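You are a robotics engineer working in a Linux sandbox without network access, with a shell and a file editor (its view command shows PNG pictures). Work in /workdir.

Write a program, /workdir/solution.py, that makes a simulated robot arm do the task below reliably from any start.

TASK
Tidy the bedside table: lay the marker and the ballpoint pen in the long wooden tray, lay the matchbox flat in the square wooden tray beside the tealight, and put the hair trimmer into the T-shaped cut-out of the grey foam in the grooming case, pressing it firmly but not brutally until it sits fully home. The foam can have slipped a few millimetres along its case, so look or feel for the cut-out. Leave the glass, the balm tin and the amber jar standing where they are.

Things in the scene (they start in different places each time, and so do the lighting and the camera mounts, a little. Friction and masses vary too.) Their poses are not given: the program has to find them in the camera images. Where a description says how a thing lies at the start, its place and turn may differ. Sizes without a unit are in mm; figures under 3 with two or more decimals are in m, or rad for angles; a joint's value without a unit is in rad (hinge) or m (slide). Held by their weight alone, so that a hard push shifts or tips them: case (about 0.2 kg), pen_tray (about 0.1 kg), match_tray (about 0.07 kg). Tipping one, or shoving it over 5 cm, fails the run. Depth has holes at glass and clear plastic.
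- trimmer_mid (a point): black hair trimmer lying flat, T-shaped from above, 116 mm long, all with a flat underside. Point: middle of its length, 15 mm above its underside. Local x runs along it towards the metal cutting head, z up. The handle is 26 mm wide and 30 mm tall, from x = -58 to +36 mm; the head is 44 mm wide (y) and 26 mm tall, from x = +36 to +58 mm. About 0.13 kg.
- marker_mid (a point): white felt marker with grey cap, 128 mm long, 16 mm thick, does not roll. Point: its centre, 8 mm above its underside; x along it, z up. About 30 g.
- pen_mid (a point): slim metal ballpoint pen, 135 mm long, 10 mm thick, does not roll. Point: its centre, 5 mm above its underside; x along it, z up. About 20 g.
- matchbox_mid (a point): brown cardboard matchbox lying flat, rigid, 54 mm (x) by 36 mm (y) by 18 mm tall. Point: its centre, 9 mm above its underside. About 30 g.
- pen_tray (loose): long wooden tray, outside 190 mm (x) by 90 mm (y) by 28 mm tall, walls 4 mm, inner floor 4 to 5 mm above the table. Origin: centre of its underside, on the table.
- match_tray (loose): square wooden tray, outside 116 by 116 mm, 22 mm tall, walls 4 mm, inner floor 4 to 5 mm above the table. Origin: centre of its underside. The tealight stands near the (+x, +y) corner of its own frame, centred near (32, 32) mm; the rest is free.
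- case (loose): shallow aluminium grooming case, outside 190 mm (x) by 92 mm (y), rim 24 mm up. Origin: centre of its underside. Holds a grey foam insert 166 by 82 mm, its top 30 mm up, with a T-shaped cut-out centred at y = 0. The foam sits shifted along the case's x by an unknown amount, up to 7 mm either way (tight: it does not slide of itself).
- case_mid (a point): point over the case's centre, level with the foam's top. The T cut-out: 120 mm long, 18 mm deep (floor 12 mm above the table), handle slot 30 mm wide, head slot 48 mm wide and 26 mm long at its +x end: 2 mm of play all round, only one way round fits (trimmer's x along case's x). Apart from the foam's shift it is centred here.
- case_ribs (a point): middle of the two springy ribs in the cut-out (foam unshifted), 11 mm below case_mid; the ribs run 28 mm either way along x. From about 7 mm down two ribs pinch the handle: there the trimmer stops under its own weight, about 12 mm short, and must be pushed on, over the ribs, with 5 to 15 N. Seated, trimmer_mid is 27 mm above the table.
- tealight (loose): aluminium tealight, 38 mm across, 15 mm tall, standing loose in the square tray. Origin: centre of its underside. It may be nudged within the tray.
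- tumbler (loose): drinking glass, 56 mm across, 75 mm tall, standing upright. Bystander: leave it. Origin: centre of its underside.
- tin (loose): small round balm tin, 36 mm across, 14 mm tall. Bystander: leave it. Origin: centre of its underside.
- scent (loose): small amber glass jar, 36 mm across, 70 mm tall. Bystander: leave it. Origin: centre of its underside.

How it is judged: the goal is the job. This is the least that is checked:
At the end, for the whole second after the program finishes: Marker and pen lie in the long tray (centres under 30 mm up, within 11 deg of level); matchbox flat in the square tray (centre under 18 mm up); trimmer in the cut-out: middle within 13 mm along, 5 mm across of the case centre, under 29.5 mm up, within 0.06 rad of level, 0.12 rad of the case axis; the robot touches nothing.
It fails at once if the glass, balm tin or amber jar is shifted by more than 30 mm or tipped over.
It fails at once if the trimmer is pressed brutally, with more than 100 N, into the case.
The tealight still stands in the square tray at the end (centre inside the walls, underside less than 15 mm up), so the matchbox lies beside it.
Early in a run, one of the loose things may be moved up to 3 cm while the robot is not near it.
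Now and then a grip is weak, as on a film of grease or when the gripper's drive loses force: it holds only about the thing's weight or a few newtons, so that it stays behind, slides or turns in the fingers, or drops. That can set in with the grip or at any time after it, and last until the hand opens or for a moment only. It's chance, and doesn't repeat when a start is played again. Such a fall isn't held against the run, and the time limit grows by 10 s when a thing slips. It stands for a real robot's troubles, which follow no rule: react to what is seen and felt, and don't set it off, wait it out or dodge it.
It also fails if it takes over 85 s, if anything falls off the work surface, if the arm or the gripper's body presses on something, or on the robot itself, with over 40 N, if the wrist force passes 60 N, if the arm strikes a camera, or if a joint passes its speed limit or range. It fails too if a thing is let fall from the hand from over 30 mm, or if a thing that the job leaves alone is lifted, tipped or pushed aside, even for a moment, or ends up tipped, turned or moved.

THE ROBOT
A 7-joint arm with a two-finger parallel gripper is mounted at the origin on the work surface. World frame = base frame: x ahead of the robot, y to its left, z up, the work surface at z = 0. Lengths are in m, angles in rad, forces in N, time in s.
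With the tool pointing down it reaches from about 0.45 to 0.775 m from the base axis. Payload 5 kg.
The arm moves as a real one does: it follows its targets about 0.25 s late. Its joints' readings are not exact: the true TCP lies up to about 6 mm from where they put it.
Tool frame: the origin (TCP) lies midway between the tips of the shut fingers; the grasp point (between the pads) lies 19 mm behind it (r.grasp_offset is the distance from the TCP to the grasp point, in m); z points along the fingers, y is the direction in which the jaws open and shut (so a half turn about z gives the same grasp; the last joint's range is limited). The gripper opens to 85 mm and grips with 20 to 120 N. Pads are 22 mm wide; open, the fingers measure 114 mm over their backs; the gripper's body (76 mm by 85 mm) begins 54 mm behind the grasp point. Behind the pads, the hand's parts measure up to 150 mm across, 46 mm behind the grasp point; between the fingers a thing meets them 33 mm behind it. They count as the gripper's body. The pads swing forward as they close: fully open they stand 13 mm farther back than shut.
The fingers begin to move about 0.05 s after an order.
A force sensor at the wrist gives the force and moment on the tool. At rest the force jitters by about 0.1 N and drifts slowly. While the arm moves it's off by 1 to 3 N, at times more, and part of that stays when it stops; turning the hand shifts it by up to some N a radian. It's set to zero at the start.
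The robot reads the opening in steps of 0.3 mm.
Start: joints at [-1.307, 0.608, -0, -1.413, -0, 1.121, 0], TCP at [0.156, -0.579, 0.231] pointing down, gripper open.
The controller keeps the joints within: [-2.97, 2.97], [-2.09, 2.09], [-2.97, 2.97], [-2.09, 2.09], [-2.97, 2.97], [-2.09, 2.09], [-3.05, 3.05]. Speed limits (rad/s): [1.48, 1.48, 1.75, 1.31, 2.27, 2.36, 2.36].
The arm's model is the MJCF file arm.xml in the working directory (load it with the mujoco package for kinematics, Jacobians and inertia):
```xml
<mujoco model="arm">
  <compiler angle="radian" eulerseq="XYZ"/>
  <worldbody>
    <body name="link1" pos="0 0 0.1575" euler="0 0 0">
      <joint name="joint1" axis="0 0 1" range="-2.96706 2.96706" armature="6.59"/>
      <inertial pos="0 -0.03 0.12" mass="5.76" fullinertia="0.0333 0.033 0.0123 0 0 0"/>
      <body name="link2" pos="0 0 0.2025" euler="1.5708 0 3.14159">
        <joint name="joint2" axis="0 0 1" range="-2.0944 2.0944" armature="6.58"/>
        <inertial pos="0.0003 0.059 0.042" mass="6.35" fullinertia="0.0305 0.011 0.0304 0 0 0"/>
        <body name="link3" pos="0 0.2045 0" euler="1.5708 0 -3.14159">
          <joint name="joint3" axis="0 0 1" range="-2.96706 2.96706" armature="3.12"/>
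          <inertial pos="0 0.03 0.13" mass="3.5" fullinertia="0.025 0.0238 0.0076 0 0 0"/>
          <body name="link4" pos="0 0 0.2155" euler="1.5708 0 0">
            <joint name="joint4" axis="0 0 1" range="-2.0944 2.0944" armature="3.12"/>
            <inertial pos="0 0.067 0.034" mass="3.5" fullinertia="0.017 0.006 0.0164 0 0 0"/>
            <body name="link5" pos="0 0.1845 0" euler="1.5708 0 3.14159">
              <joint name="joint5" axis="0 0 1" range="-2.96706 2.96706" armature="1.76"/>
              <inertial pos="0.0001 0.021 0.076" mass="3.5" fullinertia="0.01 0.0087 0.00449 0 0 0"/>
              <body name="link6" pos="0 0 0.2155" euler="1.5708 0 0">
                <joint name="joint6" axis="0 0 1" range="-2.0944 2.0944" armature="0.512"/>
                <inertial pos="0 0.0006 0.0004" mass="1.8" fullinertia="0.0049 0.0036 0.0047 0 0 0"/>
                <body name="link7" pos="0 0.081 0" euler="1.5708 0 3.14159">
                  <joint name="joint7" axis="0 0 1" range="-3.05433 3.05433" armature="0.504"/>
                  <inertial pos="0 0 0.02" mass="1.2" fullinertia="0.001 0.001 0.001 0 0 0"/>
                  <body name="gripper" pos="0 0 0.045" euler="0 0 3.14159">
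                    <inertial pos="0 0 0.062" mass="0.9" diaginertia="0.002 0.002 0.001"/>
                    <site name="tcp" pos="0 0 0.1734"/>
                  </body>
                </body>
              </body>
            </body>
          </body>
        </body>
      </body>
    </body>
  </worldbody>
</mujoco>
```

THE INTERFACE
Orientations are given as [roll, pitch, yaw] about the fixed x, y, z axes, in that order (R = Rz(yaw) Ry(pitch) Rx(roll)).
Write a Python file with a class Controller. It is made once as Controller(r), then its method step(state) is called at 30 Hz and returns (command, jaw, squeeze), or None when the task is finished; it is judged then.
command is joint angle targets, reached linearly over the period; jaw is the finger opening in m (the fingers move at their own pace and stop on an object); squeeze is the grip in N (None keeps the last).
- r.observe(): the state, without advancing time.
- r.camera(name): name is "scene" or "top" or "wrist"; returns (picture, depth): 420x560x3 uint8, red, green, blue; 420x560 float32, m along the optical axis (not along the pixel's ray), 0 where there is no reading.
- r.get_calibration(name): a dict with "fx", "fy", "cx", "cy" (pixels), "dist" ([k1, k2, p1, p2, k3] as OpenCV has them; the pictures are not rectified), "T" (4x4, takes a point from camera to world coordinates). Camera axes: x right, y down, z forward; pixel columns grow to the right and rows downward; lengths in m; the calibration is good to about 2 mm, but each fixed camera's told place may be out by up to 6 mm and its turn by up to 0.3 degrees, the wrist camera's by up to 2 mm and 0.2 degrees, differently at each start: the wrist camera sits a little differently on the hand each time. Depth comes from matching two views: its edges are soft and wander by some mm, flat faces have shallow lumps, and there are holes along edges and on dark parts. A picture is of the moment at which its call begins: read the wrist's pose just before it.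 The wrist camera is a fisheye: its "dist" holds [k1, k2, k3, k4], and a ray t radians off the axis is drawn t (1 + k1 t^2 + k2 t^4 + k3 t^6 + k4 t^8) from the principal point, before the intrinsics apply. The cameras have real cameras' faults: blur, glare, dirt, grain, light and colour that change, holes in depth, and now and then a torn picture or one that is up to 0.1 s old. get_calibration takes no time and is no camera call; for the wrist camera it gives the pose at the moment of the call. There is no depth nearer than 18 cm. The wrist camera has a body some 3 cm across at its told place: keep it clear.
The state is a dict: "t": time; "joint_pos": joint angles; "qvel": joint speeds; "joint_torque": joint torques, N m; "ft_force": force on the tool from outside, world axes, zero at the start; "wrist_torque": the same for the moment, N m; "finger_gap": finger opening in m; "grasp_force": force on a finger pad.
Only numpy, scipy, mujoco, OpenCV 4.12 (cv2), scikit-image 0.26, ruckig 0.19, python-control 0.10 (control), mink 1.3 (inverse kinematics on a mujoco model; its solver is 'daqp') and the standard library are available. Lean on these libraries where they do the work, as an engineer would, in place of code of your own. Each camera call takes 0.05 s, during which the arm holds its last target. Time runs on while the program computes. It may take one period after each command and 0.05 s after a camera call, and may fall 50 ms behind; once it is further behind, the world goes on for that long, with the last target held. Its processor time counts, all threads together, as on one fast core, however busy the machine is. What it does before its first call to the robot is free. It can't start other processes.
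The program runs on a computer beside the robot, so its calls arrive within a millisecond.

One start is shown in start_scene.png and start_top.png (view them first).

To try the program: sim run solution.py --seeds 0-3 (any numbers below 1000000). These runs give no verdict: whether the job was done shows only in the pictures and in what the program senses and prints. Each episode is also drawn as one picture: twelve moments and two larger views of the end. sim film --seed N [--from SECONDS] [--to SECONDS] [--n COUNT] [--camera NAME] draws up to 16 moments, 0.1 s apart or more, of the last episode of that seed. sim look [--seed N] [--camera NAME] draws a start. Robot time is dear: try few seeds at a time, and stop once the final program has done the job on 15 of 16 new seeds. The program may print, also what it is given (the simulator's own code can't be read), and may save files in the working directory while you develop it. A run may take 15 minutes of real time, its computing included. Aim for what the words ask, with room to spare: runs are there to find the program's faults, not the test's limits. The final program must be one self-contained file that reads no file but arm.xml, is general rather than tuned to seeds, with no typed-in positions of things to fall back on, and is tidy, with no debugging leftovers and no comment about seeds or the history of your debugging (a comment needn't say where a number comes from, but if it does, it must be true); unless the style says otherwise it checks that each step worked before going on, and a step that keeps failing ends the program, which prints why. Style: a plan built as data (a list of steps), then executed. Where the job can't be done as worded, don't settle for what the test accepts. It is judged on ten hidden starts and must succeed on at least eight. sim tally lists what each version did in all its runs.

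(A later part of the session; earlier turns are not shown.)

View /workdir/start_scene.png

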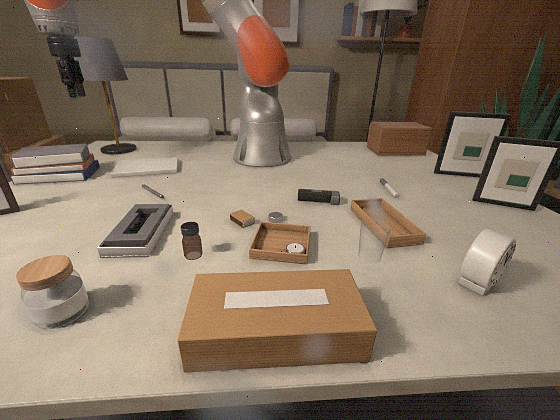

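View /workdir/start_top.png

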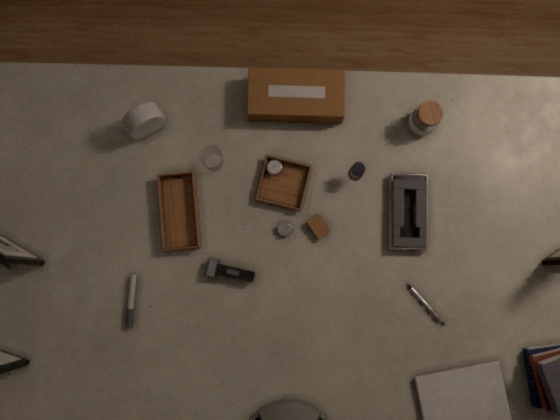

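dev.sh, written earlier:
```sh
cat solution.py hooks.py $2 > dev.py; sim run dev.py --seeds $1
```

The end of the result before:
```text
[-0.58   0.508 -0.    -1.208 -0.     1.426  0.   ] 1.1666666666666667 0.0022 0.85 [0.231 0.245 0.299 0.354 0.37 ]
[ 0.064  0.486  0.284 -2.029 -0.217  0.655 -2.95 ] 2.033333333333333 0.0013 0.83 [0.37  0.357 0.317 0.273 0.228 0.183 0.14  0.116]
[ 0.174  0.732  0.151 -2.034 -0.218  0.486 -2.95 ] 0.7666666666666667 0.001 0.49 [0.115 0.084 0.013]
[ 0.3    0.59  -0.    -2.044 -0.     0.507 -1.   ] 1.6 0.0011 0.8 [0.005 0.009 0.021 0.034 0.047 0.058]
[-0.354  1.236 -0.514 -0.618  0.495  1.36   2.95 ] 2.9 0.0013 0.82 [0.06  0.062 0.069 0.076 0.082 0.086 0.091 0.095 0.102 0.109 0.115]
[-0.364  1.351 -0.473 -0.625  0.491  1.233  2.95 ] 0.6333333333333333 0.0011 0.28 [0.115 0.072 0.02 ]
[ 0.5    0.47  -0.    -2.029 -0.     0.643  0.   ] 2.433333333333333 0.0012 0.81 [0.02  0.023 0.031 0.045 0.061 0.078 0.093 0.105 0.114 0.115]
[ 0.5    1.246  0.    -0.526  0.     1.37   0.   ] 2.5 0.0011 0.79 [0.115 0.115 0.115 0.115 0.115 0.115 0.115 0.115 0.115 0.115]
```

```bash
cd /workdir; time bash dev.sh 0
```

```text
seed 0: ran (52.0 s, 1.42 s of it while the program computed)
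  peaks (forces smoothed over 0.04 s; joint_speed as a share of its limit): {'wrist_N': 24.36, 'joint_speed': 0.85}
  printed:
    data/r000
    [  3.7 s] > pick pen
    [  9.8 s] tip error 0.67
    [ 11.7 s] > lay pen
    [ 15.8 s] > confirm pen
    [ 16.4 s] pen [-0.0004 -0.0161  3.1408] top 0.013446520082652569
    [ 16.4 s] > pick marker
    [ 21.4 s] > lay marker
    [ 25.9 s] > confirm marker
    [ 26.4 s] marker [-0.      0.0127  0.004 ] top 0.019209973514080048
    [ 26.4 s] > pick matchbox
    [ 31.2 s] > lay matchbox
    [ 35.4 s] > confirm matchbox
    [ 35.8 s] matchbox [-0.0121  0.0125 -0.0074] top 0.02201695740222931
    [ 35.8 s] > sight_slot trimmer
    [ 37.2 s] > pick trimmer
    [ 42.0 s] > insert trimmer
    [ 45.6 s] insert touch -7.6428112824510475
    [ 45.9 s] > press trimmer
    [ 49.4 s] press stop -0.6970698341876719
    [ 50.0 s] > confirm trimmer
    [ 50.6 s] trimmer [0.0002 0.0001 0.0004] top 0.04262767359614372
    [ 50.6 s] done: everything is put away
seed 0 drawn, picture: /workdir/pics/film_5_0.png
1 run

real	0m44.144s
user	0m0.032s
sys	0m0.004s
```

View /workdir/pics/film_5_0.png

```bash
cd /workdir; cat > sheet.py <<'E'
import pickle,sys,glob,cv2,numpy as np
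fs=sorted(glob.glob(f'data/r{int(sys.argv[1]):03d}/v*.pkl'));a,b=int(sys.argv[2]),int(sys.argv[3])
ims=[]
for f in fs[a:b]:
    v=pickle.load(open(f,'rb'));im=v[3][...,::-1].copy();cv2.putText(im,f'{f[-7:-4]} {v[1]["t"]:.1f} {v[6]}',(5,15),0,.5,(0,255,255));ims.append(im)
while len(ims)%3: ims.append(ims[0]*0)
cv2.imwrite('m.png',np.vstack([np.hstack(ims[i:i+3]) for i in range(0,len(ims),3)]))
E
python sheet.py 0 3 30; awk '($1>8.8&&$1<11)||($1>44.3&&$1<49.8){printf "%.2f z %.2f ref %.2f F %.1f %.1f %.1f gap %.1f gf %.1f\n",$1,$5*1000,$6*1000,$7,$8,$9,$10*1000,$11}' data/r000/log.txt | awk 'NR%2'
```

View /workdir/m.png

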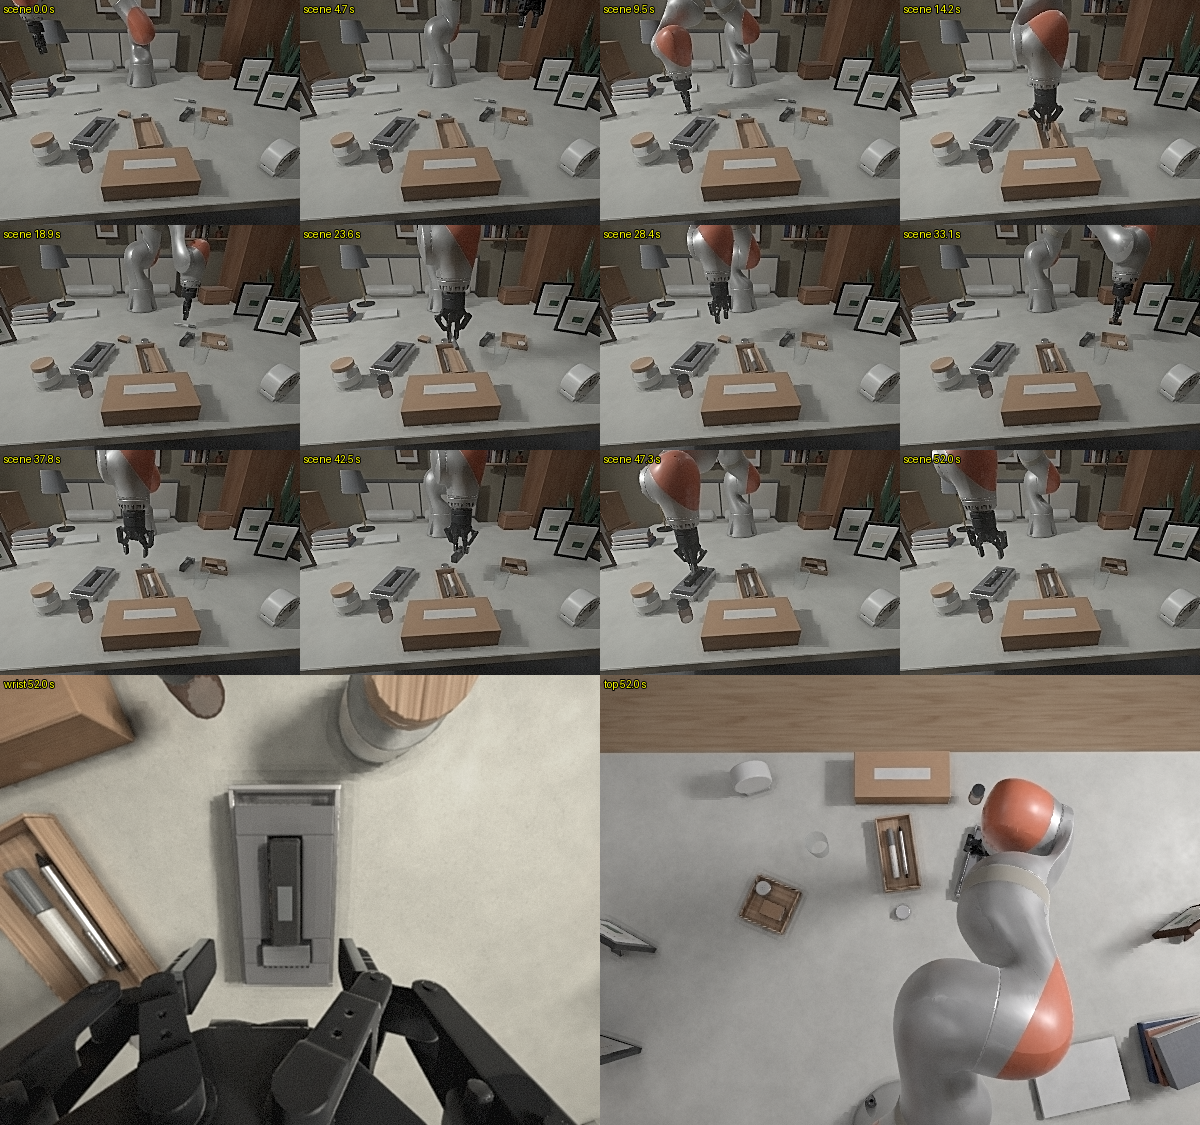

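```text
8.82 z 8.41 ref 7.93 F -0.3 0.3 -0.2 gap 29.9 gf 0.0
8.88 z 8.09 ref 7.60 F -0.3 0.2 -0.1 gap 29.9 gf 0.0
8.95 z 7.75 ref 7.26 F -0.7 -0.1 -0.0 gap 29.9 gf 0.0
9.02 z 7.41 ref 6.93 F -0.3 0.0 0.3 gap 29.9 gf 0.0
9.08 z 7.07 ref 6.60 F -0.7 -0.2 0.2 gap 29.9 gf 0.0
9.15 z 6.73 ref 6.26 F -0.2 0.0 0.3 gap 29.9 gf 0.0
9.22 z 6.40 ref 5.93 F -0.4 -0.2 -0.0 gap 29.9 gf 0.0
9.28 z 6.06 ref 5.60 F -0.2 0.0 0.2 gap 29.9 gf 0.0
9.35 z 5.73 ref 5.26 F -0.1 0.1 0.2 gap 29.9 gf 0.0
9.42 z 5.40 ref 4.93 F -0.2 0.1 0.3 gap 29.9 gf 0.0
9.48 z 5.06 ref 4.60 F -0.3 0.0 0.3 gap 29.9 gf 0.0
9.55 z 4.72 ref 4.26 F -0.1 0.1 -0.1 gap 29.9 gf 0.0
9.62 z 4.39 ref 3.93 F 0.1 0.0 0.2 gap 29.9 gf 0.0
9.68 z 4.05 ref 3.60 F -0.1 -0.1 0.2 gap 29.9 gf 0.0
9.75 z 3.73 ref 3.26 F -0.3 -0.2 0.1 gap 29.9 gf 0.0
9.82 z 3.40 ref 2.93 F -0.1 -0.1 -0.0 gap 29.9 gf 0.0
9.88 z 3.16 ref 3.31 F -2.5 1.7 13.2 gap 29.9 gf 6.5
9.95 z 3.13 ref 3.79 F -3.9 2.5 17.7 gap 29.9 gf 8.8
10.02 z 3.38 ref 4.66 F -1.0 0.3 -0.2 gap 29.9 gf 0.1
10.08 z 4.08 ref 5.49 F -0.1 0.4 0.0 gap 29.9 gf 0.0
10.15 z 5.01 ref 5.90 F -0.1 0.7 -0.1 gap 29.9 gf 0.0
10.22 z 5.64 ref 5.94 F -0.5 0.2 0.2 gap 29.9 gf 0.0
10.28 z 5.84 ref 5.94 F -0.2 0.0 -0.0 gap 29.9 gf 0.0
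10.35 z 5.89 ref 5.94 F -0.1 -0.1 -0.1 gap 28.6 gf 0.0
10.42 z 5.92 ref 5.94 F -0.2 0.0 0.1 gap 19.3 gf 0.0
10.48 z 5.93 ref 5.94 F -0.9 0.6 6.3 gap 9.3 gf 10.1
10.55 z 6.03 ref 5.94 F -0.3 0.3 3.3 gap 8.7 gf 32.8
10.62 z 6.03 ref 5.99 F -0.4 0.2 3.4 gap 8.7 gf 32.8
10.68 z 6.03 ref 7.29 F -0.0 0.0 2.6 gap 8.7 gf 32.7
10.75 z 6.69 ref 11.30 F -0.4 -0.5 -1.0 gap 8.7 gf 32.4
10.82 z 9.72 ref 16.32 F -0.7 -1.0 -1.2 gap 8.7 gf 32.4
10.88 z 14.45 ref 19.96 F -0.3 -0.3 0.3 gap 8.7 gf 32.4
10.95 z 18.64 ref 20.92 F 0.5 -0.5 0.8 gap 8.7 gf 32.4
44.32 z 56.82 ref 55.82 F -1.9 -0.5 -0.6 gap 24.7 gf 49.2
44.38 z 56.13 ref 55.02 F -2.3 -0.6 -1.4 gap 24.7 gf 49.2
44.45 z 55.32 ref 54.22 F -2.1 0.4 -1.3 gap 24.7 gf 49.2
44.52 z 54.51 ref 53.42 F -1.4 -0.2 -0.9 gap 24.7 gf 49.2
44.58 z 53.70 ref 52.62 F -1.8 -0.5 -0.9 gap 24.7 gf 49.2
44.65 z 52.88 ref 51.82 F -1.6 -1.1 -0.8 gap 24.7 gf 49.1
44.72 z 52.08 ref 51.02 F -1.6 -0.6 -1.3 gap 24.7 gf 49.2
44.78 z 51.27 ref 50.22 F -2.2 -0.2 -1.2 gap 24.7 gf 49.2
44.85 z 50.48 ref 49.42 F -2.0 -0.1 -1.1 gap 24.7 gf 49.2
44.92 z 49.67 ref 48.62 F -1.8 0.1 -1.0 gap 24.7 gf 49.2
44.98 z 48.87 ref 47.82 F -1.5 -0.4 -1.2 gap 24.7 gf 49.2
45.05 z 48.07 ref 47.02 F -1.8 -1.0 -0.7 gap 24.7 gf 49.2
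45.12 z 47.28 ref 46.22 F -2.0 -0.6 -0.9 gap 24.7 gf 49.2
45.18 z 46.47 ref 45.42 F -1.8 -0.7 -0.9 gap 24.7 gf 49.2
45.25 z 45.68 ref 44.62 F -2.0 -0.4 -0.9 gap 24.7 gf 49.1
45.32 z 44.88 ref 43.82 F -1.8 -0.3 -1.3 gap 24.7 gf 49.2
45.38 z 44.07 ref 43.02 F -1.8 -0.7 -1.1 gap 24.7 gf 49.2
45.45 z 43.28 ref 42.22 F -2.2 -0.9 -1.3 gap 24.7 gf 49.2
45.52 z 42.48 ref 41.42 F -2.1 -0.7 -1.0 gap 24.7 gf 49.1
45.58 z 41.69 ref 40.62 F -2.2 -1.0 1.1 gap 24.7 gf 49.4
45.65 z 41.02 ref 41.36 F -2.2 -0.3 4.0 gap 24.7 gf 49.8
45.72 z 40.35 ref 41.36 F -2.0 -0.1 -0.3 gap 30.8 gf 0.0
45.78 z 40.37 ref 41.36 F -2.1 -0.4 0.3 gap 34.0 gf 0.0
45.85 z 40.66 ref 41.45 F -1.7 -0.6 0.3 gap 34.0 gf 0.0
45.92 z 40.93 ref 43.84 F -1.9 -0.3 -0.0 gap 34.0 gf 0.0
45.98 z 42.36 ref 51.23 F -1.7 -0.8 -2.6 gap 34.0 gf 0.0
46.05 z 48.04 ref 60.48 F -1.4 -1.8 -2.4 gap 34.0 gf 0.0
46.12 z 56.89 ref 67.19 F -2.5 -1.5 0.7 gap 34.0 gf 0.0
46.18 z 64.77 ref 68.97 F -1.7 -0.6 2.5 gap 34.0 gf 0.0
46.25 z 68.32 ref 69.00 F -1.6 -0.7 1.6 gap 34.0 gf 0.0
46.32 z 68.86 ref 69.00 F -2.0 -0.6 -0.3 gap 34.0 gf 0.0
46.38 z 68.93 ref 69.00 F -2.0 -0.3 -0.2 gap 27.9 gf 0.0
46.45 z 69.00 ref 69.00 F -2.0 -0.3 -0.1 gap 18.3 gf 0.0
46.52 z 69.01 ref 69.00 F -2.0 -0.4 -0.2 gap 8.3 gf 0.0
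46.58 z 69.01 ref 69.00 F -1.9 -0.5 -0.0 gap 0.3 gf 0.0
46.65 z 69.00 ref 69.00 F -2.0 -0.5 0.0 gap 0.0 gf 0.0
46.72 z 69.01 ref 68.58 F -2.0 -0.5 -0.1 gap 0.0 gf 0.0
46.78 z 68.85 ref 67.58 F -2.0 -0.2 0.3 gap 0.0 gf 0.0
46.85 z 68.02 ref 66.58 F -1.7 -0.1 -0.1 gap 0.0 gf 0.0
46.92 z 67.01 ref 65.58 F -1.7 0.2 0.4 gap 0.0 gf 0.0
46.98 z 66.00 ref 64.58 F -1.6 0.1 -0.1 gap 0.0 gf 0.0
47.05 z 64.99 ref 63.58 F -2.1 -0.7 0.1 gap 0.0 gf 0.0
47.12 z 63.98 ref 62.58 F -2.1 -0.4 0.4 gap 0.0 gf 0.0
47.18 z 62.97 ref 61.58 F -1.8 -0.6 -0.0 gap 0.0 gf 0.0
47.25 z 61.97 ref 60.58 F -1.5 -0.1 -0.1 gap 0.0 gf 0.0
47.32 z 60.96 ref 59.58 F -1.5 -0.3 0.2 gap 0.0 gf 0.0
47.38 z 59.97 ref 58.58 F -1.6 -0.0 0.3 gap 0.0 gf 0.0
47.45 z 58.96 ref 57.58 F -1.9 -0.5 0.5 gap 0.0 gf 0.0
47.52 z 57.96 ref 56.58 F -2.0 -0.9 -0.1 gap 0.0 gf 0.0
47.58 z 56.99 ref 55.58 F -1.9 -0.8 3.6 gap 0.0 gf 1.7
47.65 z 56.12 ref 54.58 F -2.2 -0.7 4.2 gap -0.0 gf 2.1
47.72 z 55.14 ref 53.58 F -1.8 -0.1 4.1 gap -0.0 gf 2.0
47.78 z 54.13 ref 52.58 F -1.6 -0.2 3.1 gap -0.0 gf 1.5
47.85 z 53.08 ref 51.58 F -1.4 -0.3 2.2 gap -0.0 gf 1.0
47.92 z 52.05 ref 50.64 F -1.0 0.3 1.8 gap 0.0 gf 0.8
47.98 z 51.08 ref 50.50 F -1.2 0.2 1.5 gap 0.0 gf 0.8
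48.05 z 50.61 ref 50.47 F -1.5 0.0 1.4 gap 0.0 gf 0.7
48.12 z 50.57 ref 50.22 F -1.7 0.0 1.6 gap 0.0 gf 0.7
48.18 z 50.43 ref 49.96 F -1.6 -0.2 1.7 gap 0.0 gf 0.8
48.25 z 50.16 ref 49.69 F -1.7 -0.2 1.7 gap 0.0 gf 0.8
48.32 z 49.88 ref 49.43 F -1.8 -0.2 1.8 gap 0.0 gf 0.8
48.38 z 49.61 ref 49.16 F -1.6 0.0 1.7 gap 0.0 gf 0.8
48.45 z 49.34 ref 48.89 F -1.5 0.2 1.6 gap 0.0 gf 0.8
48.52 z 49.07 ref 48.63 F -1.7 0.0 2.2 gap 0.0 gf 0.8
48.58 z 48.80 ref 48.36 F -1.8 0.0 2.0 gap 0.0 gf 0.8
48.65 z 48.54 ref 48.09 F -1.6 -0.4 1.9 gap 0.0 gf 0.8
48.72 z 48.26 ref 47.83 F -1.6 -0.3 1.8 gap 0.0 gf 0.8
48.78 z 48.00 ref 47.56 F -1.8 0.3 1.6 gap 0.0 gf 0.8
48.85 z 47.74 ref 47.29 F -1.7 0.1 1.7 gap 0.0 gf 0.8
48.92 z 47.48 ref 47.03 F -1.3 0.1 1.9 gap 0.0 gf 0.9
48.98 z 47.23 ref 46.76 F -0.7 0.1 2.1 gap 0.0 gf 0.9
49.05 z 46.96 ref 46.49 F -0.7 0.0 2.1 gap 0.0 gf 0.9
49.12 z 46.71 ref 46.23 F -1.3 0.8 3.4 gap 0.0 gf 1.4
49.18 z 46.51 ref 45.96 F -2.9 1.5 8.2 gap 0.0 gf 4.0
49.25 z 46.42 ref 45.69 F -4.3 1.6 13.5 gap 0.0 gf 6.6
49.32 z 46.34 ref 45.43 F -5.0 1.8 18.7 gap 0.0 gf 9.0
49.38 z 46.26 ref 46.30 F -5.9 1.7 23.3 gap 0.0 gf 11.4
49.45 z 46.25 ref 46.41 F -6.0 1.6 24.5 gap 0.0 gf 12.0
49.52 z 46.36 ref 49.31 F -5.1 1.0 17.6 gap 0.0 gf 8.8
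49.58 z 47.67 ref 59.61 F -2.3 0.2 -2.0 gap 0.0 gf 0.0
49.65 z 54.99 ref 76.33 F -2.8 1.0 -3.3 gap 0.0 gf 0.0
49.72 z 69.68 ref 94.30 F -1.1 -1.8 0.8 gap 0.0 gf 0.0
49.78 z 87.47 ref 108.21 F -1.9 -0.8 0.7 gap 0.0 gf 0.0
```

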